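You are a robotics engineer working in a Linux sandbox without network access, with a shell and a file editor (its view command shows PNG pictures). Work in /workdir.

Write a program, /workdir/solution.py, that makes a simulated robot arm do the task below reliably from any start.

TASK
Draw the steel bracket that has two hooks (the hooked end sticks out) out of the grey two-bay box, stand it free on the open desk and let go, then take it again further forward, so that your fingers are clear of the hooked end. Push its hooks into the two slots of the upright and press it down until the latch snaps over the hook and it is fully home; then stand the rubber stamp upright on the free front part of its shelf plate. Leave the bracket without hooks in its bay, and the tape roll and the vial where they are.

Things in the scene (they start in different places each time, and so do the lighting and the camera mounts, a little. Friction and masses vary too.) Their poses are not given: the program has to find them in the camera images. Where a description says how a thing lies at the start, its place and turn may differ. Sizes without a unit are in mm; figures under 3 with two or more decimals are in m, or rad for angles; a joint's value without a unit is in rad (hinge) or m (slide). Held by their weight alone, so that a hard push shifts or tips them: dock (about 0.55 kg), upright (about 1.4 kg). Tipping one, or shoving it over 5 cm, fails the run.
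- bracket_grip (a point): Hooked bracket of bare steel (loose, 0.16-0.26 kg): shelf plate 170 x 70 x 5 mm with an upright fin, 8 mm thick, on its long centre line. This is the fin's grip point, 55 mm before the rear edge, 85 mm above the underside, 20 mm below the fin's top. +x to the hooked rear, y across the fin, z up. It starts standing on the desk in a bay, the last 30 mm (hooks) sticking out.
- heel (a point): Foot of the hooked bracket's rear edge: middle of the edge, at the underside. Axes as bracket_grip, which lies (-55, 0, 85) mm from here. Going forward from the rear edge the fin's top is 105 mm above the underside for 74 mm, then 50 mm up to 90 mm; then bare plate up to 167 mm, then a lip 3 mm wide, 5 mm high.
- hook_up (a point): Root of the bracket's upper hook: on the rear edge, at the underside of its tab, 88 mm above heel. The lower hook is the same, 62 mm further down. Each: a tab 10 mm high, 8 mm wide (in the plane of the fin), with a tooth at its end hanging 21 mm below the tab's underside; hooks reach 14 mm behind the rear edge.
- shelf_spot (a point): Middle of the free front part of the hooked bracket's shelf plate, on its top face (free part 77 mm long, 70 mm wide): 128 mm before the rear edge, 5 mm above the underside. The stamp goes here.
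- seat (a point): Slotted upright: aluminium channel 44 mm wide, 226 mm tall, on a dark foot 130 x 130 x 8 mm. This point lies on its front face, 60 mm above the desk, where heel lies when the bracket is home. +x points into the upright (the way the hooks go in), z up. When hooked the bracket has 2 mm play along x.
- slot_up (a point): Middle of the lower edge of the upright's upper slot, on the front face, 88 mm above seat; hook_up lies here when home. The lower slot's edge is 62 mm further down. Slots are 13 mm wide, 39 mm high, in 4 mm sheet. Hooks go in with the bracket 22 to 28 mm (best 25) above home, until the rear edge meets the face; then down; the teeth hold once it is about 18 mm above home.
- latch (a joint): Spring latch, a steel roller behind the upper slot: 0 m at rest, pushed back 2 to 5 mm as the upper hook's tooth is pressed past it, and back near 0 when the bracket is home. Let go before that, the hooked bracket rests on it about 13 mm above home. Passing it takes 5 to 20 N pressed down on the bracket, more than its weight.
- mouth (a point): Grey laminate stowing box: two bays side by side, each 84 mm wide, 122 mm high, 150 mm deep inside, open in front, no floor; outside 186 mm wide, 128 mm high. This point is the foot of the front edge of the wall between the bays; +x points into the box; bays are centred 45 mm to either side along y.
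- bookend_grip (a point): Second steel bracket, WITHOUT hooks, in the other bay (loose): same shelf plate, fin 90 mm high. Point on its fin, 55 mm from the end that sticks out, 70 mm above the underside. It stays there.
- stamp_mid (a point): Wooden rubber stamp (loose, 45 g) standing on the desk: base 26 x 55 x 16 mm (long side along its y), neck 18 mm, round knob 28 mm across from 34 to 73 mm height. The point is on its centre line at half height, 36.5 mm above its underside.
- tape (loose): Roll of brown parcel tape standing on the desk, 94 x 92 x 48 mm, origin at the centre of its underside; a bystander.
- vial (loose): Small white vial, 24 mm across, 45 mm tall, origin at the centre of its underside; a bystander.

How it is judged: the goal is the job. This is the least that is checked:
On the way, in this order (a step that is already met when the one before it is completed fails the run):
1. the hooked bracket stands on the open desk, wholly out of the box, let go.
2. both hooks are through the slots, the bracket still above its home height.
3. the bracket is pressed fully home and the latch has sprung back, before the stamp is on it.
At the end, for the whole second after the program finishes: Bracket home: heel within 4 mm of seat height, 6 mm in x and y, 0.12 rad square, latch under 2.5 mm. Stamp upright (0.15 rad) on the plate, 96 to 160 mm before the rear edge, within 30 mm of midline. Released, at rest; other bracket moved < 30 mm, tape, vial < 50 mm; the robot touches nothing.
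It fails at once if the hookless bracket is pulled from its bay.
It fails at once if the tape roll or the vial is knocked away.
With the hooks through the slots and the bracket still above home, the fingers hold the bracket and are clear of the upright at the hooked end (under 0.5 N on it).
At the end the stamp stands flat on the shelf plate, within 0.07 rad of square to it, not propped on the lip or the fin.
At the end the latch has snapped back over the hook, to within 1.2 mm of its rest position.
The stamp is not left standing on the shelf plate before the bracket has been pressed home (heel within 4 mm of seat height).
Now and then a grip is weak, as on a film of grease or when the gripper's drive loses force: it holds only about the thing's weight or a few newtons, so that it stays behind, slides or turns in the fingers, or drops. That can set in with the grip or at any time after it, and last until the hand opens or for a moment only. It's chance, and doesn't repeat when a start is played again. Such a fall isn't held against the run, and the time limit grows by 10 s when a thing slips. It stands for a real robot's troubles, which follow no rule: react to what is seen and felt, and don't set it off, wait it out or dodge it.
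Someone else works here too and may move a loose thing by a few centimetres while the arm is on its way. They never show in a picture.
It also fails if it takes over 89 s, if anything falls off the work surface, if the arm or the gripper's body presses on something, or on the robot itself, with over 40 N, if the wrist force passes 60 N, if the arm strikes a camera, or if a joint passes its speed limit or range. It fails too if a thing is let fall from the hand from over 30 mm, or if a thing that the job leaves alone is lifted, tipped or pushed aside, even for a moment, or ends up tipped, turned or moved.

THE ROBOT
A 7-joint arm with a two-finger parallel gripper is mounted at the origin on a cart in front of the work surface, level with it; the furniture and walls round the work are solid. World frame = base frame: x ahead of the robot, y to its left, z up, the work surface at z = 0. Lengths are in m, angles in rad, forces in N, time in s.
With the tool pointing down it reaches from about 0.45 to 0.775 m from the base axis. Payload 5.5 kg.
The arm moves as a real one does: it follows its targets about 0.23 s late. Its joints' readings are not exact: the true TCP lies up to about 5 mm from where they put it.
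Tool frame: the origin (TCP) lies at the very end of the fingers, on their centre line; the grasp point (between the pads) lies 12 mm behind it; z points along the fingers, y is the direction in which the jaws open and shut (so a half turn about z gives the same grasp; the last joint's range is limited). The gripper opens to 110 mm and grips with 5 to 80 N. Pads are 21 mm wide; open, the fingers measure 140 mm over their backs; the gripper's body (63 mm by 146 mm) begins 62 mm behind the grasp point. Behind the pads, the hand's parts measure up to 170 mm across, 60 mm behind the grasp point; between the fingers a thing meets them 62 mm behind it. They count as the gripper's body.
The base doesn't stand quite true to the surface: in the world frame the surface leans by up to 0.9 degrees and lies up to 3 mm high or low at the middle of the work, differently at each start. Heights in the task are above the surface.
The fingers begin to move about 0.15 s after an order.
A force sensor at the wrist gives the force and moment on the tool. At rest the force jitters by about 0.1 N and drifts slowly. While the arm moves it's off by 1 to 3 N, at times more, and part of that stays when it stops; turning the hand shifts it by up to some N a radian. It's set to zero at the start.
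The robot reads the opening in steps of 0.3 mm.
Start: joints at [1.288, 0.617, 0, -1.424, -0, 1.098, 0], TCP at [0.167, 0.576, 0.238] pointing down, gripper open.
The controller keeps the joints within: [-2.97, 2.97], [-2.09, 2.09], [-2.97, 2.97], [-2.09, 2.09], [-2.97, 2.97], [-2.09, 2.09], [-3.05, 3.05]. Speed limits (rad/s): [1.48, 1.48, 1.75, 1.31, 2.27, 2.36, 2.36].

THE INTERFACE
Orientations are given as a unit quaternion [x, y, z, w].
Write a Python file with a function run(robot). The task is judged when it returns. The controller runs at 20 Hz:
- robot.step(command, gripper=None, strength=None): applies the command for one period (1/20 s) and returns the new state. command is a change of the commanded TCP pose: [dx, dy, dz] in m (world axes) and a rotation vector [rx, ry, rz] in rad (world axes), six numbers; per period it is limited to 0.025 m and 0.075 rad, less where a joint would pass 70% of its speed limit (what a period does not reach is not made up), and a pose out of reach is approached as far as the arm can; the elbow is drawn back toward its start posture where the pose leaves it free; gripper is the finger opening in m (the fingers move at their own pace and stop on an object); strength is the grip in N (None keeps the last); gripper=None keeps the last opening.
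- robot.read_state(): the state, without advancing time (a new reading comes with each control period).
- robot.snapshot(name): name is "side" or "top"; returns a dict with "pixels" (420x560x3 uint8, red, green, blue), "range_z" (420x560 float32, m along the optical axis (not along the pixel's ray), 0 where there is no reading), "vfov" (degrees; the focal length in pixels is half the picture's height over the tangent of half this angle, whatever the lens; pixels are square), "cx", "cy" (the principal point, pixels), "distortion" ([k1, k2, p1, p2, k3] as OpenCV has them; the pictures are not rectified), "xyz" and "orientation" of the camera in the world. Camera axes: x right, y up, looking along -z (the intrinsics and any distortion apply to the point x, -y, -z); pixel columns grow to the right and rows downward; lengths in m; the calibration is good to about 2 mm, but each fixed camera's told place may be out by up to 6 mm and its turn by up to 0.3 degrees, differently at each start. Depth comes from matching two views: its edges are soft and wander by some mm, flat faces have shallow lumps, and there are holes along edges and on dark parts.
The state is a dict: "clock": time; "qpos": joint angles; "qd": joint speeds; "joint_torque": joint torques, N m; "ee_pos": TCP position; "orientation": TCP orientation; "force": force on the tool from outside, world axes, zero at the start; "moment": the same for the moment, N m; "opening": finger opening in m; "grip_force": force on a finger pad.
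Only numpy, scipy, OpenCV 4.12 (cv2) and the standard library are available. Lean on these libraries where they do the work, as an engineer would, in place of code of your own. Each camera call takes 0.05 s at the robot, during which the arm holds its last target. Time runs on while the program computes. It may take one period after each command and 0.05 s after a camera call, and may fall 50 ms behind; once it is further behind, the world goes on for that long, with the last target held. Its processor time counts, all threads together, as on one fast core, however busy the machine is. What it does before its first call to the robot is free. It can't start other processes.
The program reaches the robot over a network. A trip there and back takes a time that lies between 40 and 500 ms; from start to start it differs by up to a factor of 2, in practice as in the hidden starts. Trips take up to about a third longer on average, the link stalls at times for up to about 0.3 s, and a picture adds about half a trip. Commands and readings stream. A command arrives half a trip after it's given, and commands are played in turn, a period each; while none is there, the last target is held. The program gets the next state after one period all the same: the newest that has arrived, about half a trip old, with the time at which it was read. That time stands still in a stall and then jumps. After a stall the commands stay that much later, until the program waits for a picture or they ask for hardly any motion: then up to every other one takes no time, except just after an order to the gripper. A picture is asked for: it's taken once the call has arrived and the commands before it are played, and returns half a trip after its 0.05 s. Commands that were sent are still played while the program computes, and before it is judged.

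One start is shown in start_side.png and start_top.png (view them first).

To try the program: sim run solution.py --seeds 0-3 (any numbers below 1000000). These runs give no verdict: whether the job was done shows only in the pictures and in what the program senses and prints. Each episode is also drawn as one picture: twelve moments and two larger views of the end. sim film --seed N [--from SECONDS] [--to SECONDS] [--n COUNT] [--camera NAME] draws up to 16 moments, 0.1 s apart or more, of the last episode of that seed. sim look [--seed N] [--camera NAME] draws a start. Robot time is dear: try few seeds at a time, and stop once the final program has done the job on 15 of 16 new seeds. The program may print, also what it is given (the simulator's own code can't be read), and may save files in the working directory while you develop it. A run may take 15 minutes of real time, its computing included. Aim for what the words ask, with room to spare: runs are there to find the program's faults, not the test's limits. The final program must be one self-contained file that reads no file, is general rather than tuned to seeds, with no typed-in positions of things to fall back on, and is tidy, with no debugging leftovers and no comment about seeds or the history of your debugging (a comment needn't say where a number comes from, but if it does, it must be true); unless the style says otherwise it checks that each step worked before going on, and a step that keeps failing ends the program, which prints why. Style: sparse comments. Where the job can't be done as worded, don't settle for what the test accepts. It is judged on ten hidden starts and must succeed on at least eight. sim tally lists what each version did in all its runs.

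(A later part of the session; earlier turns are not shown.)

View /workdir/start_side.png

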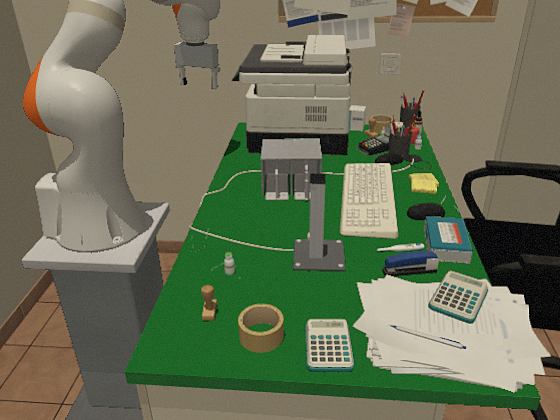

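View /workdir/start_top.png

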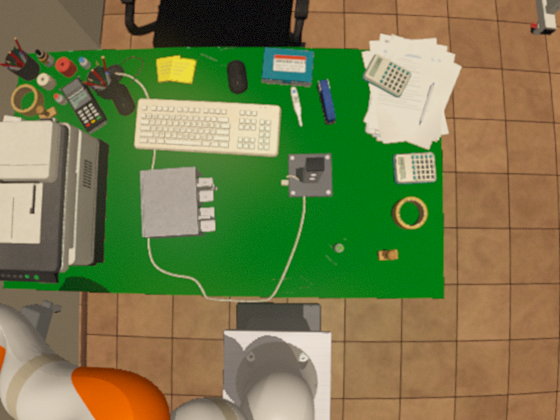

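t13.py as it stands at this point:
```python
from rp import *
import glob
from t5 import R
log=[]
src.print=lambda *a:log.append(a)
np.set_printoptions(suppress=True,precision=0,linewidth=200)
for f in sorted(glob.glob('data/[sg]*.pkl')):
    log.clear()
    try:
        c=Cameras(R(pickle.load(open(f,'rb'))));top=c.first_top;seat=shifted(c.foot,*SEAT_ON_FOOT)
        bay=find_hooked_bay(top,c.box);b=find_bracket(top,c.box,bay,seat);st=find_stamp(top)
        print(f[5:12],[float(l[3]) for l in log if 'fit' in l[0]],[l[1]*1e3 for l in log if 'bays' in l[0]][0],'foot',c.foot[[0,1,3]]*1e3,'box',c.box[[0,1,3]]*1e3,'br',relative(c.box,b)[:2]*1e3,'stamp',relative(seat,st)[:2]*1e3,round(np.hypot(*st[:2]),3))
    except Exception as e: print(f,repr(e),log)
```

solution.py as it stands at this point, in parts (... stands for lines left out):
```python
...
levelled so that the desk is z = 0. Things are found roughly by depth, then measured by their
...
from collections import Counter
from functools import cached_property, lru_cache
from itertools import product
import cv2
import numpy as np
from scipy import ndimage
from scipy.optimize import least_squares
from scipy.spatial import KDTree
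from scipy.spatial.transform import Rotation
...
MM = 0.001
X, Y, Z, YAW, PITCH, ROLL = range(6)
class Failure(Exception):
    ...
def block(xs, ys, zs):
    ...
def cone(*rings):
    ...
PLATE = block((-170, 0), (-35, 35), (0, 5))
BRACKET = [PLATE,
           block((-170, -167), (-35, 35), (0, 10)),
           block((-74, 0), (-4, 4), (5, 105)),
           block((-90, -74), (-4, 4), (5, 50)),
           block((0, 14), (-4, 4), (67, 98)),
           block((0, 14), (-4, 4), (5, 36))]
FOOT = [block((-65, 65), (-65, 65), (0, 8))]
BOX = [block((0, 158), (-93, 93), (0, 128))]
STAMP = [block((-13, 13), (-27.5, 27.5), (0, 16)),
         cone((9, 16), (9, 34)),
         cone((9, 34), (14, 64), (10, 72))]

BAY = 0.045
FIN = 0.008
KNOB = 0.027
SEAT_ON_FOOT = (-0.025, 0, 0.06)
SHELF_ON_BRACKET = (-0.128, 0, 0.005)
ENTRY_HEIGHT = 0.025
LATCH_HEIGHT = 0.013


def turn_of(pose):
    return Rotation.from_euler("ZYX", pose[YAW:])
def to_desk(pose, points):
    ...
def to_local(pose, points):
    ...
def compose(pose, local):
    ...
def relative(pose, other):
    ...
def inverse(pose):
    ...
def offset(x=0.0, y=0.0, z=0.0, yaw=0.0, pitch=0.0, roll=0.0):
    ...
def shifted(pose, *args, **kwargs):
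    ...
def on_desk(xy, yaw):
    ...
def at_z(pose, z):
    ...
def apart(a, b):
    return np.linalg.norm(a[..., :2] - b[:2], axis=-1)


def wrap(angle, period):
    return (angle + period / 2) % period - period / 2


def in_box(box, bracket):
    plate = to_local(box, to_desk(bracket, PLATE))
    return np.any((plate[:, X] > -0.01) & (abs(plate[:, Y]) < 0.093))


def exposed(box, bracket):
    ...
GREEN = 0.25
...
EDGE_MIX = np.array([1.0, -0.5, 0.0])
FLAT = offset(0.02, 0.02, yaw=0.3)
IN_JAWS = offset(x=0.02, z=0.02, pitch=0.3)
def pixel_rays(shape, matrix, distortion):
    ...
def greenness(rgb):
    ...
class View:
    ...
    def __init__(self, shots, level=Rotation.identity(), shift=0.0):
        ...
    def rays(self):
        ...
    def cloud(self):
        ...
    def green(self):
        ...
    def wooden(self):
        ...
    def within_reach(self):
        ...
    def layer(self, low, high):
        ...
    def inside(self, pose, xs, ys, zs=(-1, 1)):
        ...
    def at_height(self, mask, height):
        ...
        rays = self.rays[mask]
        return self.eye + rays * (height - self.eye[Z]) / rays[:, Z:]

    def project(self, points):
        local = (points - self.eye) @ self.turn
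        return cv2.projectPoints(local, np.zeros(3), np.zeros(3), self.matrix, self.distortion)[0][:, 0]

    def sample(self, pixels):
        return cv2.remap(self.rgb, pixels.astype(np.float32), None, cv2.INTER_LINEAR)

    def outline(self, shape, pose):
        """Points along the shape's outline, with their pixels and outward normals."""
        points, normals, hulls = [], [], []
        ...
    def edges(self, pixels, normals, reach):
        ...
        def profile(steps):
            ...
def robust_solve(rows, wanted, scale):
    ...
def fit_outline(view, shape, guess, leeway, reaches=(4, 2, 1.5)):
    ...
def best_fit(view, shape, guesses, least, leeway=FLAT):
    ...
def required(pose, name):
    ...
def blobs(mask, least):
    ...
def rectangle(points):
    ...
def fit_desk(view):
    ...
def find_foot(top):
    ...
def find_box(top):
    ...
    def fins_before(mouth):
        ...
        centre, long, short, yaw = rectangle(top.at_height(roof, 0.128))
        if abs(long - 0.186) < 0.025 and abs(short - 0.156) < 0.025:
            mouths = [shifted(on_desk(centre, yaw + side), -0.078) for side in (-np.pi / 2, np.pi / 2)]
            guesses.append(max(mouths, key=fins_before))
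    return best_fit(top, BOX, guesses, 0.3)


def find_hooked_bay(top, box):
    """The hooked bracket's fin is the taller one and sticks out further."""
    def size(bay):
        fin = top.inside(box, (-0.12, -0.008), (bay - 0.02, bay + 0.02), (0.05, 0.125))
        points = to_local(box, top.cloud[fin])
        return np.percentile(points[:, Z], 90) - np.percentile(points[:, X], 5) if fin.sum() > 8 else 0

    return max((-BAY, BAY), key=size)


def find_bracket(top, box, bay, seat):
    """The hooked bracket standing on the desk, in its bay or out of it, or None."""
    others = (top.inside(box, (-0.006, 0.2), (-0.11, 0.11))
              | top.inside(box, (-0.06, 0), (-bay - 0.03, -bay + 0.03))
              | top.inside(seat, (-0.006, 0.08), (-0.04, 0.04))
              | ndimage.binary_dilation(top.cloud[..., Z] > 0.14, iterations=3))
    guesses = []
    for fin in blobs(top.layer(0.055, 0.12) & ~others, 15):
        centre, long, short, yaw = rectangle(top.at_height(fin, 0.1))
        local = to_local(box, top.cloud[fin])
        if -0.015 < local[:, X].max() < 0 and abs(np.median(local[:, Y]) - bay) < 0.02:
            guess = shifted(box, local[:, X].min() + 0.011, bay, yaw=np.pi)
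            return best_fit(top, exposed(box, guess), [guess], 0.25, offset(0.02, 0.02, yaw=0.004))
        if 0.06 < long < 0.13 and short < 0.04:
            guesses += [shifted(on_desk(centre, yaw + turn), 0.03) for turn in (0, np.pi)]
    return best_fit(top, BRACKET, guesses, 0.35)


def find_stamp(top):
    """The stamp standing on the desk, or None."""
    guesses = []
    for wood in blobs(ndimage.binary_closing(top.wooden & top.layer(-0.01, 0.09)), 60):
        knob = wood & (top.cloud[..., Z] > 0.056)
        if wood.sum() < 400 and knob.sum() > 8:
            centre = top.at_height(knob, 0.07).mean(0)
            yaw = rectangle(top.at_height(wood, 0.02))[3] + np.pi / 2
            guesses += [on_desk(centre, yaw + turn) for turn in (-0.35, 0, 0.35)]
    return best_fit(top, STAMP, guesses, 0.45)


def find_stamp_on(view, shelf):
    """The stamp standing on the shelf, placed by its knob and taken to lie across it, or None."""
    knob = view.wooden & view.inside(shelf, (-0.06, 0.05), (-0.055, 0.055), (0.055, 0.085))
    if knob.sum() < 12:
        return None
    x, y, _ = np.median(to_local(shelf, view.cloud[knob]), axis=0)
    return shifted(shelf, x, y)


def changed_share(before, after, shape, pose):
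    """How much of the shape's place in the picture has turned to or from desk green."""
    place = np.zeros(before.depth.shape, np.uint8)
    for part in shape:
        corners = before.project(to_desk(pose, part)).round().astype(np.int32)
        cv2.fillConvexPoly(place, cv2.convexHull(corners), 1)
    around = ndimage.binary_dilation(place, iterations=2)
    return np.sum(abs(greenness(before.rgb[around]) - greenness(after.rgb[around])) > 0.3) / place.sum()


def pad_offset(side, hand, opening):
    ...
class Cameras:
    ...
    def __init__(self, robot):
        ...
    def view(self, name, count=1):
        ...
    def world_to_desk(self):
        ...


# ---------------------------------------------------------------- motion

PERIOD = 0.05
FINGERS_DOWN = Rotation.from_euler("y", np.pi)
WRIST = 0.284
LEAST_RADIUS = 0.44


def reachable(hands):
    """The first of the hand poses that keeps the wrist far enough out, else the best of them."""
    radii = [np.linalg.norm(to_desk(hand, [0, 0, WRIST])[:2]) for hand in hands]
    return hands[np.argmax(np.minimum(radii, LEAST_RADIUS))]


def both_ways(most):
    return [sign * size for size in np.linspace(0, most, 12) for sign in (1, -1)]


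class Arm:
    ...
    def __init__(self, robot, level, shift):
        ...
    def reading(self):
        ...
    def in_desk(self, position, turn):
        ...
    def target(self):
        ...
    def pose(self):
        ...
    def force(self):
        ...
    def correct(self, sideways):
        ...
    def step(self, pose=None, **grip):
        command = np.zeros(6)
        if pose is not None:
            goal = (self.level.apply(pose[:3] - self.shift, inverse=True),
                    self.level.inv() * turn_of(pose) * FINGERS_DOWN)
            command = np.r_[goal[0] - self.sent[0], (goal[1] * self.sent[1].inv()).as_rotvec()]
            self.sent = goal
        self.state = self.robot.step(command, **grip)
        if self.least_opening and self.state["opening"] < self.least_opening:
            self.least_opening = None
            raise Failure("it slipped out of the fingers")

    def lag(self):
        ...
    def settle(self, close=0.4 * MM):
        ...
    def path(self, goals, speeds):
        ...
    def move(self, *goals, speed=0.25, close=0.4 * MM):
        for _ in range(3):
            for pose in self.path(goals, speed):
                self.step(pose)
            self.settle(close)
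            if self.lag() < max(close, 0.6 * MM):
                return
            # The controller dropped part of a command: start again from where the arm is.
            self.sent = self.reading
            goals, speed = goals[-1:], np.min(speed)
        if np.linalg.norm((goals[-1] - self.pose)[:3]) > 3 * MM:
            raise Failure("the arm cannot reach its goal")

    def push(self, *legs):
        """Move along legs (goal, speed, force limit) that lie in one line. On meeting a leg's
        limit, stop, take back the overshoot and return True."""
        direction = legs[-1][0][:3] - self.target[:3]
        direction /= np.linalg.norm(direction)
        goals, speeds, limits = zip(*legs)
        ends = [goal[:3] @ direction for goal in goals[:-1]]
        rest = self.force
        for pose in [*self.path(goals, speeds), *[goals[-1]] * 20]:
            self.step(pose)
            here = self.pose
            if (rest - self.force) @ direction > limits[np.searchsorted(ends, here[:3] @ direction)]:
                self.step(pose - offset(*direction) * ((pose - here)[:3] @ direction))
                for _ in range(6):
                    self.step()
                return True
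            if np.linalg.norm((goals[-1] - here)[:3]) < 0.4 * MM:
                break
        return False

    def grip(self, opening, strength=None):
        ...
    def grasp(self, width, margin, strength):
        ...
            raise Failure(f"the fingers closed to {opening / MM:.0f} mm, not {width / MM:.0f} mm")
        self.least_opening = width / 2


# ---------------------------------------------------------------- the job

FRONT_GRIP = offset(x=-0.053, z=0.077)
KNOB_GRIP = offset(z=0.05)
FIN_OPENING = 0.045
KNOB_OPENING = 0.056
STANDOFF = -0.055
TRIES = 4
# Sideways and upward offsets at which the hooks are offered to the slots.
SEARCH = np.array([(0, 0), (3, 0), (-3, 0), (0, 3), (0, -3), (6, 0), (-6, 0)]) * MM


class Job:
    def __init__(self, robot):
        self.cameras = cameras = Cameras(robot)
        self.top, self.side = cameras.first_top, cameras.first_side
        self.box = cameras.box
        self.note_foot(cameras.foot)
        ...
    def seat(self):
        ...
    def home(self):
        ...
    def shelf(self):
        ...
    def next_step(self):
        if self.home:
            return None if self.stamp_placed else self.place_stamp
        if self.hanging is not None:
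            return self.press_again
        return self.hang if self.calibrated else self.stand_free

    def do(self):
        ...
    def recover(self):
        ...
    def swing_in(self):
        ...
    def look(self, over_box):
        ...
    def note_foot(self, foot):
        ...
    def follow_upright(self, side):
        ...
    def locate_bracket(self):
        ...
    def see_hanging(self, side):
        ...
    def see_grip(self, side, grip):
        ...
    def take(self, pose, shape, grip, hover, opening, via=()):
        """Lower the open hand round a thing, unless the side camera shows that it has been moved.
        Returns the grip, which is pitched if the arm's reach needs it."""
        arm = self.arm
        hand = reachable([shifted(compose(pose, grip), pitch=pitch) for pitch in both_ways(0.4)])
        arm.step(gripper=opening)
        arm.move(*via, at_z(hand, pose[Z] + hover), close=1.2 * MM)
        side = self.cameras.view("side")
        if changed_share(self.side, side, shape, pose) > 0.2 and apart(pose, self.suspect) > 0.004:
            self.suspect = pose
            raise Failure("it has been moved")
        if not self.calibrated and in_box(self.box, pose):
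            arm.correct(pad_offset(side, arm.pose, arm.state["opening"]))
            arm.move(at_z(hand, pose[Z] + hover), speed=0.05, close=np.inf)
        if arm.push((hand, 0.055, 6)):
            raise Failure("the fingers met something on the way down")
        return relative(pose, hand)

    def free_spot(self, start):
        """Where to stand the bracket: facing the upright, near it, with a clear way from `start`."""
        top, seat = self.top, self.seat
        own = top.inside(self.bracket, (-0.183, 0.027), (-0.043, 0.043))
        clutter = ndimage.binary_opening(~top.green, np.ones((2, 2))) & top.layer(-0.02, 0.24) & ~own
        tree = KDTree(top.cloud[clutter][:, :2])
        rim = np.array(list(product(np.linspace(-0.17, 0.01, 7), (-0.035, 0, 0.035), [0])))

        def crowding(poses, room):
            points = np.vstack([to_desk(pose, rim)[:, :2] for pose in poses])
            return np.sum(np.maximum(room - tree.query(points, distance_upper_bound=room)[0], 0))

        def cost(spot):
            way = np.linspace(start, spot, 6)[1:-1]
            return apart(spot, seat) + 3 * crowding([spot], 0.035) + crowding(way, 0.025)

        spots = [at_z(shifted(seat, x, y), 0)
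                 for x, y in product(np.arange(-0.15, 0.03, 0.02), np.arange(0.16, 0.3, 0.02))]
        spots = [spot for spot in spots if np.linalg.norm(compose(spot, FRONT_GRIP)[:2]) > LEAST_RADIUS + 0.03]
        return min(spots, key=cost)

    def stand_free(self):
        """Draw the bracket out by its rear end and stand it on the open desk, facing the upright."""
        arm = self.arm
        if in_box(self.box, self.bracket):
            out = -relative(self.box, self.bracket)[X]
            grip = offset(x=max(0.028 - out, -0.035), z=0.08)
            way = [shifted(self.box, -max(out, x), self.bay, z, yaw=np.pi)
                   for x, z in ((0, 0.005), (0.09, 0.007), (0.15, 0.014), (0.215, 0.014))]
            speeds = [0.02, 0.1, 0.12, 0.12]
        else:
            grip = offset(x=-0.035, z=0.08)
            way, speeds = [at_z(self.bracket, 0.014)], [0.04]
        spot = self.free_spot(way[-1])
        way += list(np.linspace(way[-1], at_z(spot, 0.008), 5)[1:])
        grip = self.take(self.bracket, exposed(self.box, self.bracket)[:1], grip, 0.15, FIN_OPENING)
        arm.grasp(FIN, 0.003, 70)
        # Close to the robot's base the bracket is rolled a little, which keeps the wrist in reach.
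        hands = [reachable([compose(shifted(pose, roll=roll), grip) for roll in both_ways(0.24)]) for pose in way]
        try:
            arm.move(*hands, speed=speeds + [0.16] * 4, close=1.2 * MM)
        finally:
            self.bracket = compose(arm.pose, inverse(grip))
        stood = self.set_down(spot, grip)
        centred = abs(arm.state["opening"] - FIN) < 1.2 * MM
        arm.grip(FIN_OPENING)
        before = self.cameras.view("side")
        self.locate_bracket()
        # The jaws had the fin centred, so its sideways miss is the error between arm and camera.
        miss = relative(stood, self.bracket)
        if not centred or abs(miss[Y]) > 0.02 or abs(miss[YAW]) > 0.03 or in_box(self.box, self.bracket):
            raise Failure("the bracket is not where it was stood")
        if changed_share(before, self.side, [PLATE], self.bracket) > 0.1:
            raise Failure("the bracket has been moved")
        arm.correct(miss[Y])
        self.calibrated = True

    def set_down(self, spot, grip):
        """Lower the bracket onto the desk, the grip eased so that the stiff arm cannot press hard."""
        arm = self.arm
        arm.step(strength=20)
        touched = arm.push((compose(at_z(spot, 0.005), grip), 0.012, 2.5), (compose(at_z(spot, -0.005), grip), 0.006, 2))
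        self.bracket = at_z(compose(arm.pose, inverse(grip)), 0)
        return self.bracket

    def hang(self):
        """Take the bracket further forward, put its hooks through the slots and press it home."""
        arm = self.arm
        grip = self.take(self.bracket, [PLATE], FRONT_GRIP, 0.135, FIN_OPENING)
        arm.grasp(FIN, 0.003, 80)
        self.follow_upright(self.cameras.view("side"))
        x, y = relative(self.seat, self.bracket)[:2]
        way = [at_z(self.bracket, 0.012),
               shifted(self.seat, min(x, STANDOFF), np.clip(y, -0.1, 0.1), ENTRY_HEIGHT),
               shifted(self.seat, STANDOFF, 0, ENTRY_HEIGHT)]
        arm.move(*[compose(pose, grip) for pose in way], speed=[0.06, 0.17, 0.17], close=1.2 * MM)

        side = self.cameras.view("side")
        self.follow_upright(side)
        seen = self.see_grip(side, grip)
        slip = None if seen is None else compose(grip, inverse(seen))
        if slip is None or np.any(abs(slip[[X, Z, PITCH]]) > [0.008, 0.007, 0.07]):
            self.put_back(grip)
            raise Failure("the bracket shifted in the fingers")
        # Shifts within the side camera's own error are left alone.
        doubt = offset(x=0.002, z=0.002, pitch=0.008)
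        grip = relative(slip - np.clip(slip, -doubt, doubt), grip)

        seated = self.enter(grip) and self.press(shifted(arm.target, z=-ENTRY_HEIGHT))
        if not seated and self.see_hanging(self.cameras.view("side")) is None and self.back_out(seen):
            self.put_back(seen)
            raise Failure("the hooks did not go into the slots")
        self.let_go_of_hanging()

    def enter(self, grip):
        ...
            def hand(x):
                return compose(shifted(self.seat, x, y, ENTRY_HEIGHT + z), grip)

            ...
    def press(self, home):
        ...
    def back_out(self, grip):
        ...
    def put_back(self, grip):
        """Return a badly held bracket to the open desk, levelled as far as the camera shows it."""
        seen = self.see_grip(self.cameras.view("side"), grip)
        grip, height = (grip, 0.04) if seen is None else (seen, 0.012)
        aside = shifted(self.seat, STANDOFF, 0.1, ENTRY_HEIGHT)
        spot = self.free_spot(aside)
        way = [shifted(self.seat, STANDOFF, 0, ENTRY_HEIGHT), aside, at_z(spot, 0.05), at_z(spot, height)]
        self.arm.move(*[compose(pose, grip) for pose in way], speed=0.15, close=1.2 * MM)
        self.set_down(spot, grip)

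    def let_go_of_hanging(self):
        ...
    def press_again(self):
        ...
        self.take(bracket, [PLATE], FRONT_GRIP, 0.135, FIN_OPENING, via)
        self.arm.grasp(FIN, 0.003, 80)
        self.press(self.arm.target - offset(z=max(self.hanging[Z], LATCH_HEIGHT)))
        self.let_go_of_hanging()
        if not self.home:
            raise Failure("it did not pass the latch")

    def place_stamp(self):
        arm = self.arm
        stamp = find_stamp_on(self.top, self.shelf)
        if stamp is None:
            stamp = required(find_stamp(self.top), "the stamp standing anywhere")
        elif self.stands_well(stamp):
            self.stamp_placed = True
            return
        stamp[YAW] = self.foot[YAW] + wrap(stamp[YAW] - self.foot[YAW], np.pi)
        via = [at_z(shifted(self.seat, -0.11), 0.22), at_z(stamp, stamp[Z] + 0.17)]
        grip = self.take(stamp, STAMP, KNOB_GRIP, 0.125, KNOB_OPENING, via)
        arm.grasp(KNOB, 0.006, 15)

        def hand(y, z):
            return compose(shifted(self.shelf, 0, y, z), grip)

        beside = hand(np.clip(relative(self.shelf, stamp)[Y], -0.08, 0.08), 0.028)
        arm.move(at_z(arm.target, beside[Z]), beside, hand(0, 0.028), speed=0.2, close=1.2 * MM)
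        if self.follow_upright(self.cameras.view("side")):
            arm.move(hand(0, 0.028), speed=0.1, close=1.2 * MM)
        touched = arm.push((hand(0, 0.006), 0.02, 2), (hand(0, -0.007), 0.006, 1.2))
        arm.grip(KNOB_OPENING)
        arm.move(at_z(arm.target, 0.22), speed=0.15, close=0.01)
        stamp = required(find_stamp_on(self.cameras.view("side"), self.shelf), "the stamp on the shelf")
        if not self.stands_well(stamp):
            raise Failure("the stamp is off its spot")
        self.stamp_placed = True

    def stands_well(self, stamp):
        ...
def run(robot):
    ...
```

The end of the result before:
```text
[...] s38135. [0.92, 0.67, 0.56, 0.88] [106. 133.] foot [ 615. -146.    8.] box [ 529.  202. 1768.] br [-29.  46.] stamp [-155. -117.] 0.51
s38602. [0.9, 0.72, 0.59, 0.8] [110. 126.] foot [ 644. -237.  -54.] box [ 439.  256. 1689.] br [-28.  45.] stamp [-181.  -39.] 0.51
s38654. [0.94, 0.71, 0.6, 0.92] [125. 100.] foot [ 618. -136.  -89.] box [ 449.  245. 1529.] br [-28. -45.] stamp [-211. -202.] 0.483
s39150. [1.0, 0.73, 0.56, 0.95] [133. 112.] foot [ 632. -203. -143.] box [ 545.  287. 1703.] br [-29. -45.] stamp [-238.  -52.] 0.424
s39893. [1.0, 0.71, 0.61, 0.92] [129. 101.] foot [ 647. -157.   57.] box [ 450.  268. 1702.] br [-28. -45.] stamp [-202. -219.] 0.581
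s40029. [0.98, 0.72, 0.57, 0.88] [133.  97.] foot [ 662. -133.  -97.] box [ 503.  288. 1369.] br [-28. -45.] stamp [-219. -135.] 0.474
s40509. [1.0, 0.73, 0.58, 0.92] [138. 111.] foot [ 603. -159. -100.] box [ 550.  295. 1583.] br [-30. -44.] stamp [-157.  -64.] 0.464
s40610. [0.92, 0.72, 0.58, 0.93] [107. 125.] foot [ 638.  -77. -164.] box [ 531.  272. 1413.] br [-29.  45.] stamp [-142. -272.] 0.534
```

```bash
cd /workdir; python3 - <<'E'
s=open('src.py').read()
def rep(a,b):
    global s
    assert s.count(a)==1,(s.count(a),a)
    s=s.replace(a,b)
def between(a,b,new):
    global s
    i=s.index(a);j=s.index(b,i); s=s[:i]+new+s[j:]
rep('''BAY = 0.045
''','''COLUMN = block((0, 32), (-22, 22), (-60, 166))  # from the seat

BAY = 0.045
''')
rep('''KNOB = 0.027
''','''KNOB = 0.027
KNOB_HEIGHT = 0.055
''')
rep('''def in_box(box''','''def hand_shape(opening):
    half = opening / 2 / MM + 15
    return [block((-10.5, 10.5), (-half, half), (0, 70)), block((-32, 32), (-82, 82), (70, 150))]


def gap(points, shape, pose):
    """Least distance from the points to the shape's parts or to the space above them."""
    local = to_local(pose, points)
    return min(np.linalg.norm(local - np.clip(local, part.min(0), [*part.max(0)[:2], np.inf]), axis=1).min(initial=1)
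               for part in shape)


def top_faces(shape, pose):
    faces = [product(*np.linspace(part.min(0), part.max(0), 15).T[:2], [part[:, Z].max()]) for part in shape]
    return to_desk(pose, np.vstack([list(face) for face in faces]))


def lying_stamp(on_end):
    """The toppled stamp, knob towards +x, on a long side or an end of its base: tilt and shape."""
    tilt, height = (np.radians(103), 0.027) if on_end else (np.pi / 2, 0.013)
    turn = Rotation.from_euler("YZ", [tilt, np.pi / 2 * on_end])
    return tilt, [turn.apply(part) + [-KNOB_HEIGHT, 0, height] for part in STAMP]


def in_box(box''')
rep('''    def sample(self, pixels):''','''    def silhouette(self, shape, pose):
        mask = np.zeros(self.depth.shape, np.uint8)
        for part in shape:
            corners = self.project(to_desk(pose, part)).round().astype(np.int32)
            cv2.fillConvexPoly(mask, cv2.convexHull(corners), 1)
        return mask > 0

    def sample(self, pixels):''')
between('''    place = np.zeros(before.depth''','''    around = ndimage''','''    place = before.silhouette(shape, pose)
''')
between("def find_hooked_bay","def find_bracket",'''def find_hooked_bay(top, box):
    """The hooked bracket's fin is taller and longer, and a hook hides the desk behind its plate."""
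    def size(bay):
        fin = top.inside(box, (-0.12, -0.008), (bay - 0.02, bay + 0.02), (0.05, 0.125))
        if fin.sum() < 8:
            return 0
        points = to_local(box, top.cloud[fin])
        guess = shifted(box, -0.03, bay, yaw=np.pi)
        plate = fit_outline(top, exposed(box, guess)[:1], guess, IN_BAY)[0]
        hook = top.sample(top.project(to_desk(plate, block((8, 11), (-1.5, 1.5), (15,))))[None])
        print("   hook", np.mean(greenness(hook) < 1.5 * GREEN), greenness(hook).mean().round(2))  # DEV
        return (np.percentile(points[:, Z], 90) - np.percentile(points[:, X], 5)
                + 0.015 * np.mean(greenness(hook) < 1.5 * GREEN))

    print("   bays", np.array([size(-BAY), size(BAY)]))  # DEV
    return max((-BAY, BAY), key=size)


''')
rep("offset(0.02, 0.02, yaw=0.004))","IN_BAY)")
rep("IN_JAWS = ","IN_BAY = offset(0.02, 0.02, yaw=0.004)\nIN_JAWS = ")
between("def find_stamp(top)","def find_stamp_on",'''def wooden_blobs(top):
    return [wood for wood in blobs(ndimage.binary_closing(top.wooden & top.layer(-0.01, 0.09)), 60)
            if wood.sum() < 400]


def find_stamp(top):
    """The stamp standing on the desk, or None."""
    guesses = []
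    for wood in wooden_blobs(top):
        knob = wood & (top.cloud[..., Z] > 0.056)
        if knob.sum() > 8:
            centre = top.at_height(knob, 0.07).mean(0)
            yaw = rectangle(top.at_height(wood, 0.02))[3] + np.pi / 2
            guesses += [on_desk(centre, yaw + turn) for turn in (-0.35, 0, 0.35)]
    return best_fit(top, STAMP, guesses, 0.45)


def find_lying_stamp(top):
    """Pose (at the knob), tilt and shape of the stamp lying on the desk."""
    fits = []
    for wood, on_end in product(wooden_blobs(top), (False, True)):
        tilt, shape = lying_stamp(on_end)
        centre = top.at_height(wood, 0.025).mean(0)
        for yaw in np.linspace(-np.pi, np.pi, 12, endpoint=False):
            pose, share = fit_outline(top, shape, shifted(on_desk(centre, yaw), 0.024), FLAT)
            fits.append((share, pose, tilt, shape))
    share, *found = max(fits, key=lambda fit: fit[0], default=(0,))
    print("lying", sorted([(round(f[0], 2), round(f[1][YAW], 1), round(f[2], 1)) for f in fits])[::-1][:6])  # DEV
    return required(found if share > 0.5 else None, "the stamp")


''')
rep("LEAST_RADIUS = 0.44","LEAST_RADIUS = 0.43")
rep('''def reachable(hands):
    """The first of the hand poses that keeps the wrist far enough out, else the best of them."""
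    radii = [np.linalg.norm(to_desk(hand, [0, 0, WRIST])[:2]) for hand in hands]
    return hands[np.argmax(np.minimum(radii, LEAST_RADIUS))]
''','''def shortfall(hand):
    """How much too close to the robot's base the wrist would be."""
    return max(LEAST_RADIUS - np.linalg.norm(to_desk(hand, [0, 0, WRIST])[:2]), 0)
''')
rep('''        self.state = self.robot.step(command, **grip)
''','''        self.state = self.robot.step(command, **grip)
''')
rep('''        for _ in range(3):
            for pose in self.path(goals, speed):
                self.step(pose)
''','''        rest = self.force
        for _ in range(3):
            for pose in self.path(goals, speed):
                self.step(pose)
                if np.linalg.norm(self.force - rest) > 15 + np.linalg.norm(rest):
                    self.step(self.pose)
                    raise Failure("the hand ran into something")
''')
rep("STANDOFF = -0.055\n","""STANDOFF = -0.055
# Found by touch: the top camera puts the slots a little to the right of where they are,
# and the side camera sees the held bracket a little too low.
SLOT_BIAS = 1.3 * MM
HEIGHT_BIAS = 1.5 * MM
""")
rep('''        return self.hang if self.calibrated else self.stand_free
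''','''        if not self.calibrated:
            return self.stand_free
        return self.move_stamp_aside if self.stamp_in_the_way() else self.hang
''')
rep('''        hand = reachable([shifted(compose(pose, grip), pitch=pitch) for pitch in both_ways(0.4)])
''','''        hand = min((shifted(compose(pose, grip), pitch=pitch) for pitch in both_ways(0.3)), key=shortfall)
''')
rep('''        hands = [reachable([compose(shifted(pose, roll=roll), grip) for roll in both_ways(0.24)]) for pose in way]
''','''        hands = [min((compose(shifted(pose, roll=roll), grip) for roll in both_ways(0.24)), key=shortfall)
                 for pose in way]
''')
rep("LEAST_RADIUS + 0.03]","LEAST_RADIUS + 0.04]")
rep('''        way += list(np.linspace(way[-1], at_z(spot, 0.008), 5)[1:])''','''        # The way only rises, so a bracket that sags in a weak grip is not driven into the desk.
        way += list(np.linspace(way[-1], at_z(spot, 0.018), 5)[1:])''')
rep('''arm.push((compose(at_z(spot, 0.005), grip), 0.012, 2.5), (compose(at_z(spot, -0.005), grip), 0.006, 2))''','''arm.push((compose(at_z(spot, 0.006), grip), 0.014, 4), (compose(at_z(spot, -0.006), grip), 0.005, 3))''')
rep('''        self.bracket = at_z(compose(arm.pose, inverse(grip)), 0)
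''','''        if True:  # MU
            arm.step(strength=8); [arm.step() for _ in range(10)]; arm.push((shifted(arm.target, z=-0.004), 0.003, 40))  # MU
        self.bracket = at_z(compose(arm.pose, inverse(grip)), 0)
''')
rep('''        slip = None if seen is None else compose(grip, inverse(seen))''','''        slip = None if seen is None else compose(grip, inverse(seen)) + offset(z=HEIGHT_BIAS)''')
rep("doubt = offset(x=0.002, z=0.002, pitch=0.008)","doubt = offset(x=0.001, z=0.0007, pitch=0.006)")
rep("shifted(self.seat, x, y, ENTRY_HEIGHT + z)","shifted(self.seat, x, SLOT_BIAS + y, ENTRY_HEIGHT + z)")
between("        seen = self.see_grip(self.cameras.view","        self.set_down(spot, grip)\n\n    def let",'''        seen = self.see_grip(self.cameras.view("side"), grip)
        grip = grip if seen is None else seen
        aside = shifted(self.seat, STANDOFF, 0.1, ENTRY_HEIGHT)
        spot = self.free_spot(aside)
        way = [shifted(self.seat, STANDOFF, 0, ENTRY_HEIGHT), aside, at_z(spot, 0.045)]
        self.arm.move(*[compose(pose, grip) for pose in way], speed=0.15, close=1.2 * MM)
''')
between("    def place_stamp","def run(",'''    # The stamp

    def clutter(self, shape, pose):
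        """Points on what stands near a thing, raised a little as depth rounds off thin things."""
        own = ndimage.binary_dilation(self.top.silhouette(shape, pose), iterations=3)
        points = self.top.cloud[self.top.layer(0.012, 0.12) & ~own]
        return points[apart(points, pose) < 0.15] + [0, 0, 0.01]

    def stamp_in_the_way(self):
        stamp = find_stamp(self.top)
        return stamp is not None and gap(at_z(stamp, 0.1)[None, :3], [PLATE], self.seat) < 0.03

    def pick_stamp(self, stamp, shape, grips):
        """Take the stamp by the roomiest grip and lift it, first sideways if the shelf is over it."""
        arm, hand = self.arm, hand_shape(KNOB_OPENING)
        low = self.clutter(shape, stamp)
        fixtures = top_faces([COLUMN] + (BRACKET if self.home else []), self.seat)
        points = np.vstack([low, fixtures])
        points = points[points[:, Z] > stamp[Z] + 0.015]

        def grip_room(grip):
            pose = compose(stamp, grip)
            return min(gap(points, hand, pose), 0.012) - 0.002 * abs(grip[YAW]) - 0.1 * shortfall(shifted(pose, -0.02)) - 0.1 * shortfall(pose)

        def lift_room(pose):
            half_way = (stamp + pose) / 2
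            rooms = (gap(points, shape, pose), gap(points, hand, compose(pose, grip)),
                     gap(low, shape, half_way), gap(low, hand, compose(half_way, grip)), 0.01)
            return min(rooms) - 0.05 * apart(pose, stamp) - 0.3 * shortfall(compose(pose, grip))

        grip = max(grips, key=grip_room)
        print("stamp", stamp, "grip", grip, gap(points, hand, compose(stamp, grip)))  # DEV
        if gap(points, hand, compose(stamp, grip)) < 2 * MM:
            raise Failure("there is no room for the fingers round the stamp")
        over = at_z(compose(stamp, grip), 0.22)
        via = [np.r_[shifted(self.seat, -0.11)[:2], 0.22, arm.target[YAW:]], over]
        if grip[Z] > 0.02:
            grip = self.take(stamp, shape, grip, 0.125, KNOB_OPENING, via)
        else:
            grip = self.take(stamp, shape, grip + offset(z=0.009), 0.11, KNOB_OPENING, via)
            if arm.push((arm.target - offset(z=0.009), 0.0035, 2)):
                arm.move(arm.target + offset(z=1.5 * MM), speed=0.02)
            grip = relative(stamp, arm.target)
        arm.grasp(KNOB, 0.006, 15)
        steps = np.linspace(-0.045, 0.045, 7)
        free = max((stamp + offset(x, y, 0.008) for x, y in product(steps, steps)), key=lift_room)
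        print("escape", free - stamp)  # DEV
        return grip, [compose(pose, grip) for pose in (at_z(stamp, free[Z]), free, at_z(free, CARRY_HEIGHT))]

    def pick_standing_stamp(self, stamp):
        stamp = np.r_[stamp[:YAW], self.foot[YAW] + wrap(stamp[YAW] - self.foot[YAW], np.pi), 0, 0]
        return self.pick_stamp(stamp, STAMP, [offset(z=0.05, yaw=yaw) for yaw in both_ways(np.pi / 2)])

    def stamp_spot(self):
        """A free place on the desk, well away from where the shelf will be."""
        tree = KDTree(self.top.cloud[~self.top.green & self.top.layer(0.006, 0.24)][:, :2])
        spots = [at_z(shifted(self.seat, x, y), 0)
                 for x, y in product(np.arange(-0.25, -0.05, 0.02), np.arange(-0.3, -0.11, 0.02))]
        return max(spots, key=lambda spot: min(tree.query(spot[:2])[0], 0.075) - 0.03 * apart(spot, self.seat)
                   - 3 * shortfall(shifted(spot, -0.03)))

    def move_stamp_aside(self):
        arm, spot = self.arm, self.stamp_spot()
        grip, way = self.pick_standing_stamp(find_stamp(self.top))
        print("aside", spot)  # DEV
        arm.move(*way, compose(at_z(spot, CARRY_HEIGHT), grip), compose(at_z(spot, 0.028), grip),
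                 speed=[0.05, 0.1, 0.2, 0.2, 0.2], close=0.005)
        self.lower_stamp(spot, grip)
        self.locate_bracket()
        if self.stamp_in_the_way():
            raise Failure("the stamp is still in the way")

    def lower_stamp(self, spot, grip, opening=0.04):
        touched = self.arm.push((compose(shifted(spot, z=0.006), grip), 0.02, 2),
                                (compose(shifted(spot, z=-0.009), grip), 0.006, 1.2))
        print("lowered", touched, relative(spot, compose(self.arm.target, inverse(grip))))  # DEV
        self.arm.grip(opening)

    def right_stamp(self):
        """Lay the toppled stamp on the open desk with its knob outward and take it there at a
        slant, so that slanting the hand the other way stands it up. Returns the grip and the way."""
        arm = self.arm
        stamp, tilt, shape = find_lying_stamp(self.top)
        outward = np.arctan2(stamp[Y], stamp[X])
        yaw = np.clip(outward + wrap(stamp[YAW] - outward, 2 * np.pi), max(outward - 2.8, -3.05), outward + 2.8)
        grip, way = self.pick_stamp(stamp, shape, [offset(yaw=wrap(yaw - stamp[YAW], 2 * np.pi))])
        grip[YAW] = 0
        spot = at_z(shifted(self.seat, -0.11, 0.17), 0) * [1, 1, 1, 0, 0, 0]
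        past = shifted(self.seat, -0.22)[:2]
        way += [at_z(way[-1], 0.12), offset(*past, 0.12, yaw / 2)] if relative(self.seat, stamp)[Y] < 0 else []
        arm.move(*way, compose(at_z(spot, 0.1), grip), compose(at_z(spot, 0.02), grip),
                 speed=[0.05, 0.1] + [0.2] * len(way), close=0.003)
        self.lower_stamp(spot, grip, KNOB_OPENING)
        knob = at_z(spot, arm.target[Z] - grip[Z] + 0.014)
        slanted = shifted(knob, pitch=SLANT)
        tip = offset(z=-0.006)
        arm.move(arm.target + offset(z=0.006), compose(slanted, tip), speed=0.15)
        arm.grasp(KNOB, 0.006, 25)
        return compose(offset(z=KNOB_HEIGHT, pitch=SLANT - tilt), tip), [at_z(arm.target, 0.04), at_z(spot, 0.16)]

    def place_stamp(self):
        arm = self.arm
        stamp = find_stamp_on(self.top, self.shelf)
        if stamp is not None and self.stands_well(stamp):
            self.stamp_placed = True
            return
        stamp = find_stamp(self.top) if stamp is None else stamp
        if stamp is None:
            (grip, way), turn, side = self.right_stamp(), -np.pi / 2, 0.08
        else:
            (grip, way), turn = self.pick_standing_stamp(stamp), 0
            side = np.clip(relative(self.shelf, stamp)[Y], -0.08, 0.08)

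        def over_shelf(y):
            return compose(shifted(self.shelf, 0, y, 0.028, turn), grip)

        arm.move(*way, over_shelf(side), over_shelf(0), speed=[0.05] + [0.2] * (len(way) + 1), close=1.2 * MM)
        if self.follow_upright(self.cameras.view("side")):
            arm.move(over_shelf(0), speed=0.1, close=1.2 * MM)
        self.lower_stamp(shifted(self.shelf, yaw=turn), grip)
        arm.move(at_z(arm.target, 0.22), speed=0.15, close=0.01)
        stamp = required(find_stamp_on(self.cameras.view("side"), self.shelf), "the stamp on the shelf")
        print("placed", relative(self.shelf, stamp))  # DEV
        if not self.stands_well(stamp):
            raise Failure("the stamp is off its spot")
        self.stamp_placed = True

    def stands_well(self, stamp):
        x, y = relative(self.shelf, stamp)[:2]
        return abs(x) < 0.016 and abs(y) < 0.024


''')
rep("KNOB_GRIP = offset(z=0.05)\n","")
rep("TRIES = 4\n","CARRY_HEIGHT = 0.093\nSLANT = np.pi / 4\nTRIES = 4\n")
rep(" - 0.1 * shortfall(shifted(pose, -0.02)) - 0.1 * shortfall(pose)","")
rep('''        def grip_room(grip):
            pose = compose(stamp, grip)
            return min(gap(points, hand, pose), 0.012) - 0.002 * abs(grip[YAW])
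''','''        def grip_room(grip):
            pose = compose(stamp, grip)
            short = min(shortfall(shifted(pose, pitch=pitch)) for pitch in (-0.2, 0.2))
            return min(gap(points, hand, pose), 0.012) - 0.002 * abs(grip[YAW]) - 0.5 * short
''')
open('src.py','w').write(s)
E
cat > mk.sh <<'E'
cat src.py log.py > dev_mu.py
grep -v '# MU' src.py | cat - log.py > dev.py
grep -v '# PROBE\|# MU' src.py | cat - log.py > dev2.py
grep -v '# DEV\|# PROBE\|# MU' src.py > solution.py
E
sh mk.sh; sed -i "s/\[l\[1\]\*1e3 for l in log if 'bays' in l\[0\]\]\[0\],/[l[1]*1e3 for l in log if 'bays' in l[0]][0],[float(l[2]) for l in log if 'hook' in l[0]][:2]);0 and print(/" t13.py; python3 t13.py
```

```text
g0_948. [0.93, 0.72, 0.55, 0.97] [106. 141.] [0.7900000214576721, -0.05999999865889549]
g1_946. [0.92, 0.7, 0.62, 0.89] [148. 107.] [-0.05999999865889549, 0.8500000238418579]
g2_945. [0.98, 0.63, 0.54, 0.95] [106. 139.] [0.6800000071525574, -0.029999999329447746]
g3_943. [0.96, 0.76, 0.63, 0.94] [112. 142.] [0.7599999904632568, -0.009999999776482582]
g4_979. [1.0, 0.7, 0.59, 0.95] [107. 142.] [0.8500000238418579, -0.11999999731779099]
g5_976. [1.0, 0.69, 0.6, 0.95] [146. 105.] [-0.07999999821186066, 0.8799999952316284]
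g6_982. [1.0, 0.7, 0.59, 0.88] [108. 148.] [0.6000000238418579, -0.05000000074505806]
g7_985. [1.0, 0.7, 0.6, 0.95] [146. 106.] [-0.05999999865889549, 0.8299999833106995]
s33728. [1.0, 0.73, 0.57, 0.88] [147. 109.] [-0.03999999910593033, 0.8500000238418579]
s33861. [1.0, 0.67, 0.57, 0.91] [104. 146.] [0.6299999952316284, -0.019999999552965164]
s34072. [1.0, 0.73, 0.59, 0.87] [144. 103.] [-0.05000000074505806, 0.8199999928474426]
s34753. [0.91, 0.7, 0.57, 0.88] [149. 106.] [-0.019999999552965164, 0.7900000214576721]
s35411. [0.94, 0.69, 0.56, 0.9] [144. 111.] [-0.09000000357627869, 0.8100000023841858]
s35451. [0.95, 0.7, 0.54, 0.86] [139. 101.] [-0.009999999776482582, 0.8299999833106995]
s35683. [0.99, 0.68, 0.58, 0.94] [142. 103.] [-0.03999999910593033, 0.7300000190734863]
s35691. [0.95, 0.72, 0.58, 0.94] [146.  99.] [-0.029999999329447746, 0.6899999976158142]
s36222. [0.96, 0.73, 0.58, 0.95] [147. 104.] [-0.0, 0.8299999833106995]
s36344. [0.95, 0.72, 0.56, 0.94] [143. 100.] [-0.10999999940395355, 0.7400000095367432]
s36386. [0.91, 0.57, 0.58, 0.98] [149. 107.] [-0.019999999552965164, 0.6899999976158142]
s36491. [1.0, 0.72, 0.54, 0.93] [152. 107.] [-0.029999999329447746, 0.8199999928474426]
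s37019. [1.0, 0.7, 0.57, 0.94] [144. 101.] [0.0, 0.7300000190734863]
s37181. [0.95, 0.73, 0.61, 0.98] [109. 150.] [0.8100000023841858, -0.029999999329447746]
s37294. [0.96, 0.69, 0.53, 0.95] [110. 133.] [0.800000011920929, -0.029999999329447746]
s38012. [1.0, 0.71, 0.59, 0.97] [148. 104.] [-0.05000000074505806, 0.7099999785423279]
s38135. [0.92, 0.67, 0.56, 0.88] [106. 148.] [0.7400000095367432, -0.05999999865889549]
s38602. [0.9, 0.72, 0.59, 0.8] [110. 141.] [0.6700000166893005, -0.07000000029802322]
s38654. [0.94, 0.71, 0.6, 0.92] [140. 100.] [-0.05999999865889549, 0.8399999737739563]
s39150. [1.0, 0.73, 0.56, 0.95] [148. 112.] [-0.05999999865889549, 0.6700000166893005]
s39893. [1.0, 0.71, 0.61, 0.92] [144. 101.] [-0.05999999865889549, 0.8600000143051147]
s40029. [0.98, 0.72, 0.57, 0.88] [148.  97.] [0.0, 0.6700000166893005]
s40509. [1.0, 0.73, 0.58, 0.92] [153. 111.] [-0.029999999329447746, 0.800000011920929]
s40610. [0.92, 0.72, 0.58, 0.93] [107. 140.] [0.6000000238418579, -0.019999999552965164]
```

```bash
cd /workdir; python3 - <<'E'
s=open('src.py').read()
def between(a,b,new):
    global s
    i=s.index(a);j=s.index(b,i); s=s[:i]+new+s[j:]
between("def find_hooked_bay","def find_bracket",'''def find_hooked_bay(top, box):
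    """The bay in which a hook, not the green desk, shows just behind the plate."""
    def green_behind(bay):
        guess = shifted(box, -0.03, bay, yaw=np.pi)
        plate = fit_outline(top, exposed(box, guess)[:1], guess, IN_BAY)[0]
        hook = top.project(to_desk(plate, block((8, 11), (-1.5, 1.5), (15,))))
        return greenness(top.sample(hook[None])).mean()

    difference = green_behind(-BAY) - green_behind(BAY)
    if abs(difference) < 0.15:
        raise Failure("cannot tell which bracket has the hooks")
    return np.sign(difference) * BAY


''')
between("        past = shifted(self.seat, -0.22)","        self.lower_stamp(spot, grip, KNOB",'''        over_fin = offset(*shifted(self.seat, -0.13)[:2], 0.18, yaw / 2)
        way += [at_z(way[-1], 0.18), over_fin] if relative(self.seat, stamp)[Y] < 0.07 else []
        arm.move(*way, compose(at_z(spot, 0.12), grip), compose(at_z(spot, 0.025), grip),
                 speed=[0.05, 0.1] + [0.2] * len(way), close=0.003)
''')
open('src.py','w').write(s)
E
sh mk.sh; sim run dev.py --seeds 5,17,25 | grep -v ' fit '; sim run dev_mu.py --seeds 10 | grep -v ' fit '
```

```text
seed 5: ran (69.93 s, 0.62 s of it while the program computed)
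  peaks (forces smoothed over 0.04 s; joint_speed as a share of its limit): {'wrist_N': 22.6, 'joint_speed': 0.5}
  printed:
      0.6 seat [613.8, -167.9, 60.0, -91.1, 0.0, 0.0] box [436.1, 287.2, 0.0, 1385.3, 0.0, 0.0] bracket [386.4, 267.6, 0.0, -1757.9, 0.0, 0.0]
      3.2 == stand free
      3.2 spot [540.5, 19.6, 0.0, -91.1, 0.0, 0.0]
      5.0 change 0.005434782608695652
      5.0    pads 5.0 35.1
     14.8 set down True [0.2, 0.0, 0.1, 0.0, -0.3, 0.0]
     17.4 foot [-0.0, -0.0, 0.0, -0.1, 0.0, 0.0]
     17.4 miss [1.3, 4.1, -0.0, 6.6, 0.3, -0.0] 0.0
     17.4 == move stamp aside
     17.4 stamp [445.1, -215.1, 0.0, 256.5, 0.0, 0.0] grip [0.0, 0.0, 50.0, 0.0, 0.0, 0.0] 0.02449440260186357
     21.2 change 0.009433962264150943
     23.9 escape [0.0, 0.0, 8.0, 0.0, 0.0, 0.0]
     23.9 aside [496.8, -458.4, 0.0, -91.2, 0.0, 0.0]
     29.3 lowered True [-0.0, 0.0, 0.5, 0.0, 0.0, 0.0]
     33.6 foot [-0.0, 0.0, 0.0, -0.1, 0.0, 0.0]
     33.6 == hang
     36.0 change 0.003956478733926805
     38.6 follow [-0.0, 0.1, 0.0, -0.4, 0.0, 0.0] 0.91
     40.9 follow [0.1, 0.0, 0.0, -0.8, 0.0, 0.0] 0.91
     40.9 slip [-0.8, -0.0, -0.2, -0.0, 0.9, 0.0]
     45.6 enter 0.0 0.0 True -0.45720564685835563
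     47.2 side 2.84757447027919
     49.0 side -1.9623021667953953
     53.9 press True [-0.0, 0.0, -0.7, -0.0, 0.0, 0.0]
     55.2 follow [1.6, 0.2, 0.0, -2.9, 0.0, 0.0] 0.91
     55.2 hanging [-1.8, -0.0, -1.3, -0.0, -20.7, -0.0]
     55.2 == place stamp
     55.2 stamp [496.8, -460.5, 0.0, -92.5, 0.0, 0.0] grip [0.0, 0.0, 50.0, 0.0, 0.0, 0.0] 0.05032038407021782
     58.2 change 0.012102874432677761
     60.9 escape [0.0, 0.0, 8.0, 0.0, 0.0, 0.0]
     63.8 follow [-0.0, 0.2, 0.0, -1.7, 0.0, 0.0] 0.91
     67.0 lowered True [-0.0, 0.0, -1.3, -0.0, -0.0, -0.0]
     68.5 placed [1.6, -6.2, 0.0, 0.0, 0.0, 0.0]
     68.5 done: the bracket is home and the stamp stands on it
    log 36455
seed 17: ran (69.6 s, 0.42 s of it while the program computed)
  peaks (forces smoothed over 0.04 s; joint_speed as a share of its limit): {'wrist_N': 19.3, 'joint_speed': 0.54}
  printed:
      0.7 seat [602.8, -189.5, 60.0, -52.1, 0.0, 0.0] box [455.2, 281.3, 0.0, 1613.7, 0.0, 0.0] bracket [501.3, 254.9, 0.0, -1527.5, 0.0, 0.0]
      3.3 == stand free
      3.3 spot [524.4, 34.9, 0.0, -52.1, 0.0, 0.0]
      5.0 change 0.005434782608695652
      5.0    pads 1.0 60.0
     14.7 set down True [-0.1, -0.0, 0.5, -0.0, 0.3, -0.1]
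     17.5 foot [-0.0, -0.1, 0.0, -0.0, 0.0, 0.0]
     17.5 miss [0.4, 3.1, 0.0, 13.6, -0.3, 0.0] 0.0
     17.5 == move stamp aside
     17.5 stamp [409.5, -201.0, 0.0, -461.6, 0.0, 0.0] grip [0.0, 0.0, 50.0, 0.0, 0.0, 0.0] 0.07944620437640916
     21.6 change 0.027253668763102725
     24.4 escape [0.0, 0.0, 8.0, 0.0, 0.0, 0.0]
     24.4 aside [497.3, -484.5, 0.0, -52.1, 0.0, 0.0]
     29.2 lowered True [-0.0, 0.0, 5.6, 0.0, -0.0, -0.0]
     33.6 foot [0.0, -0.0, 0.0, 0.8, 0.0, 0.0]
     33.6 == hang
     36.0 change 0.0010526315789473684
     38.4 follow [0.2, 0.0, 0.0, 2.4, 0.0, 0.0] 0.9
     41.1 follow [-0.1, 0.0, 0.0, 1.9, 0.0, 0.0] 0.9
     41.1 slip [0.7, -0.0, 2.2, 0.0, -1.3, 0.0]
     45.6 enter 0.0 0.0 True -1.4747034886141377
     47.1 side 2.3591562281344087
     49.3 side -2.5300960740266607
     54.0 press True [-0.0, 0.0, 0.4, 0.0, 0.0, 0.0]
     55.3 follow [1.2, 0.5, 0.0, -0.6, 0.0, 0.0] 0.9
     55.3 hanging [0.0, 0.0, 0.9, -0.0, -16.4, 0.0]
     55.3 == place stamp
     55.3 stamp [497.6, -484.8, 0.0, 5.9, 0.0, 0.0] grip [0.0, 0.0, 50.0, 0.0, 0.0, 0.0] 0.04547003475187076
     58.0 change 0.0015220700152207
     60.8 escape [0.0, 0.0, 8.0, 0.0, 0.0, 0.0]
     63.6 follow [1.2, 0.4, 0.0, -0.9, 0.0, 0.0] 0.9
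     66.6 lowered True [-0.0, 0.0, -0.0, 0.0, 0.0, 0.0]
     68.1 placed [-0.1, 1.2, 0.0, 0.0, 0.0, 0.0]
     68.1 done: the bracket is home and the stamp stands on it
    log 38012
seed 25: ran (62.43 s, 0.38 s of it while the program computed)
  peaks (forces smoothed over 0.04 s; joint_speed as a share of its limit): {'wrist_N': 28.08, 'joint_speed': 0.61}
  printed:
      0.8 seat [618.7, -236.0, 60.0, -53.9, 0.0, 0.0] box [439.0, 255.8, 0.0, 1688.8, 0.0, 0.0] bracket [397.3, 222.2, 0.0, -1449.7, 0.0, 0.0]
      3.2 == stand free
      3.2 spot [522.9, 29.6, 0.0, -53.9, 0.0, 0.0]
      4.9 change 0.0
      4.9    pads 2.0 39.0
     14.4 set down True [0.1, 0.1, -0.1, 0.1, -0.1, 0.0]
     16.8 foot [0.1, 0.0, 0.0, -0.8, 0.0, 0.0]
     16.8 miss [4.6, 4.0, -0.0, 7.9, 0.1, -0.0] 0.0
     16.8 == move stamp aside
     16.8 stamp [436.1, -265.5, 0.0, -106.3, 0.0, 0.0] grip [0.0, 0.0, 50.0, 0.0, 0.0, 0.0] 0.04069180020093443
     21.0 change 0.0021598272138228943
     23.8 escape [0.0, 0.0, 8.0, 0.0, 0.0, 0.0]
     23.8 aside [533.6, -511.7, 0.0, -54.7, 0.0, 0.0]
     28.8 lowered True [0.0, -0.0, 3.7, 0.0, 0.0, 0.0]
     33.2 foot [-0.0, -0.1, 0.0, 0.1, 0.0, 0.0]
     33.2 == hang
     35.5 change 0.0
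     38.3 follow [0.3, 0.0, 0.0, 2.4, 0.0, 0.0] 0.77
     41.1 follow [0.2, 0.0, 0.0, 3.2, 0.0, 0.0] 0.77
     41.1 slip [0.3, -0.0, 0.7, -0.0, -1.9, 0.0]
     46.0 enter 0.0 0.0 True -0.26060182442333163
     47.4 side 2.202011988740495
     49.3 side -2.72651684682766
     54.5 press True [0.0, -0.0, -0.6, 0.0, 0.0, 0.0]
     55.9 follow [1.4, 0.1, 0.0, 0.5, 0.0, 0.0] 0.77
     55.9 hanging [0.5, -0.0, -0.3, -0.0, -21.6, 0.0]
     55.9 == place stamp
     55.9 lying []
     55.9 place stamp: cannot see the stamp
     58.8 foot [1.4, -0.1, 0.0, 0.2, 0.0, 0.0]
     58.8 == place stamp
     58.8 lying []
     58.8 place stamp: cannot see the stamp
     59.7 foot [-0.1, 0.0, 0.0, 0.4, 0.0, 0.0]
     59.7 == place stamp
     59.7 lying []
     59.7 place stamp: cannot see the stamp
     60.6 foot [0.0, -0.1, 0.0, -0.6, 0.0, 0.0]
     60.6 == place stamp
     60.6 lying []
     60.6 place stamp: cannot see the stamp
     60.6 stopped: 'place stamp' failed 4 times
    log 38602
seed 5 drawn, picture: /workdir/pics/film_43_5.png
seed 17 drawn, picture: /workdir/pics/film_43_17.png
seed 25 drawn, picture: /workdir/pics/film_43_25.png
3 run
seed 10: ran (72.75 s, 0.26 s of it while the program computed)
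  peaks (forces smoothed over 0.04 s; joint_speed as a share of its limit): {'wrist_N': 18.06, 'joint_speed': 0.51}
  printed:
      0.6 seat [607.2, -199.0, 60.0, -142.9, 0.0, 0.0] box [544.9, 287.4, 0.0, 1702.7, 0.0, 0.0] bracket [593.3, 264.3, 0.0, -1440.2, 0.0, 0.0]
      3.1 == stand free
      3.1 spot [546.6, 11.8, 0.0, -142.9, 0.0, 0.0]
      5.0 change 0.0
      5.0    pads 1.0 21.7
     17.3 set down True [0.5, 0.2, -1.0, 0.1, -1.1, 0.3]
     20.0 foot [0.0, -0.0, 0.0, 0.0, 0.0, 0.0]
     20.0 miss [6.9, 5.3, -0.0, 5.7, 1.1, -0.3] 0.0
     20.0 == hang
     22.4 change 0.0
     24.8 follow [0.0, -0.0, 0.0, 0.2, 0.0, 0.0] 0.9
     27.2 follow [0.1, -0.0, 0.0, 0.3, 0.0, 0.0] 0.9
     27.2 slip [9.3, -0.0, 1.2, -0.0, -98.4, 0.0]
     36.2 set down True [-0.4, -0.0, 2.0, -0.0, 0.1, -0.0]
     36.2 hang: the bracket shifted in the fingers
     38.3 foot [-0.0, 0.0, 0.0, -0.0, 0.0, 0.0]
     38.3 == hang
     40.3 change 0.0
     42.7 follow [-0.0, -0.0, 0.0, 0.2, 0.0, 0.0] 0.9
     45.6 follow [0.1, -0.1, 0.0, 0.3, 0.0, 0.0] 0.9
     45.6 slip [0.3, -0.0, -2.0, -0.0, 0.2, -0.0]
     50.1 enter 0.0 0.0 True -1.089452321111429
     51.8 side 3.388561487940174
     53.4 side -1.3899194674287123
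     58.4 press True [-0.0, -0.0, -0.8, 0.0, 0.0, 0.0]
     59.6 follow [1.3, 0.2, 0.0, -0.9, 0.0, 0.0] 0.9
     59.6 hanging [0.0, 0.0, -1.5, -0.0, -15.1, 0.0]
     59.6 == place stamp
     59.6 stamp [364.2, -216.8, 0.0, -349.6, 0.0, 0.0] grip [0.0, 0.0, 50.0, 0.0, 0.0, 0.0] 0.04893725678406194
     61.8 change 0.0
     64.5 escape [0.0, 0.0, 8.0, 0.0, 0.0, 0.0]
     66.5 follow [1.2, 0.2, 0.0, -0.4, 0.0, 0.0] 0.9
     69.8 lowered True [-0.0, -0.0, -1.9, 0.0, 0.0, 0.0]
     71.3 placed [1.8, -6.9, 0.0, 0.0, 0.0, 0.0]
     71.3 done: the bracket is home and the stamp stands on it
    log 39150
seed 10 drawn, picture: /workdir/pics/film_44_10.png
1 run
```

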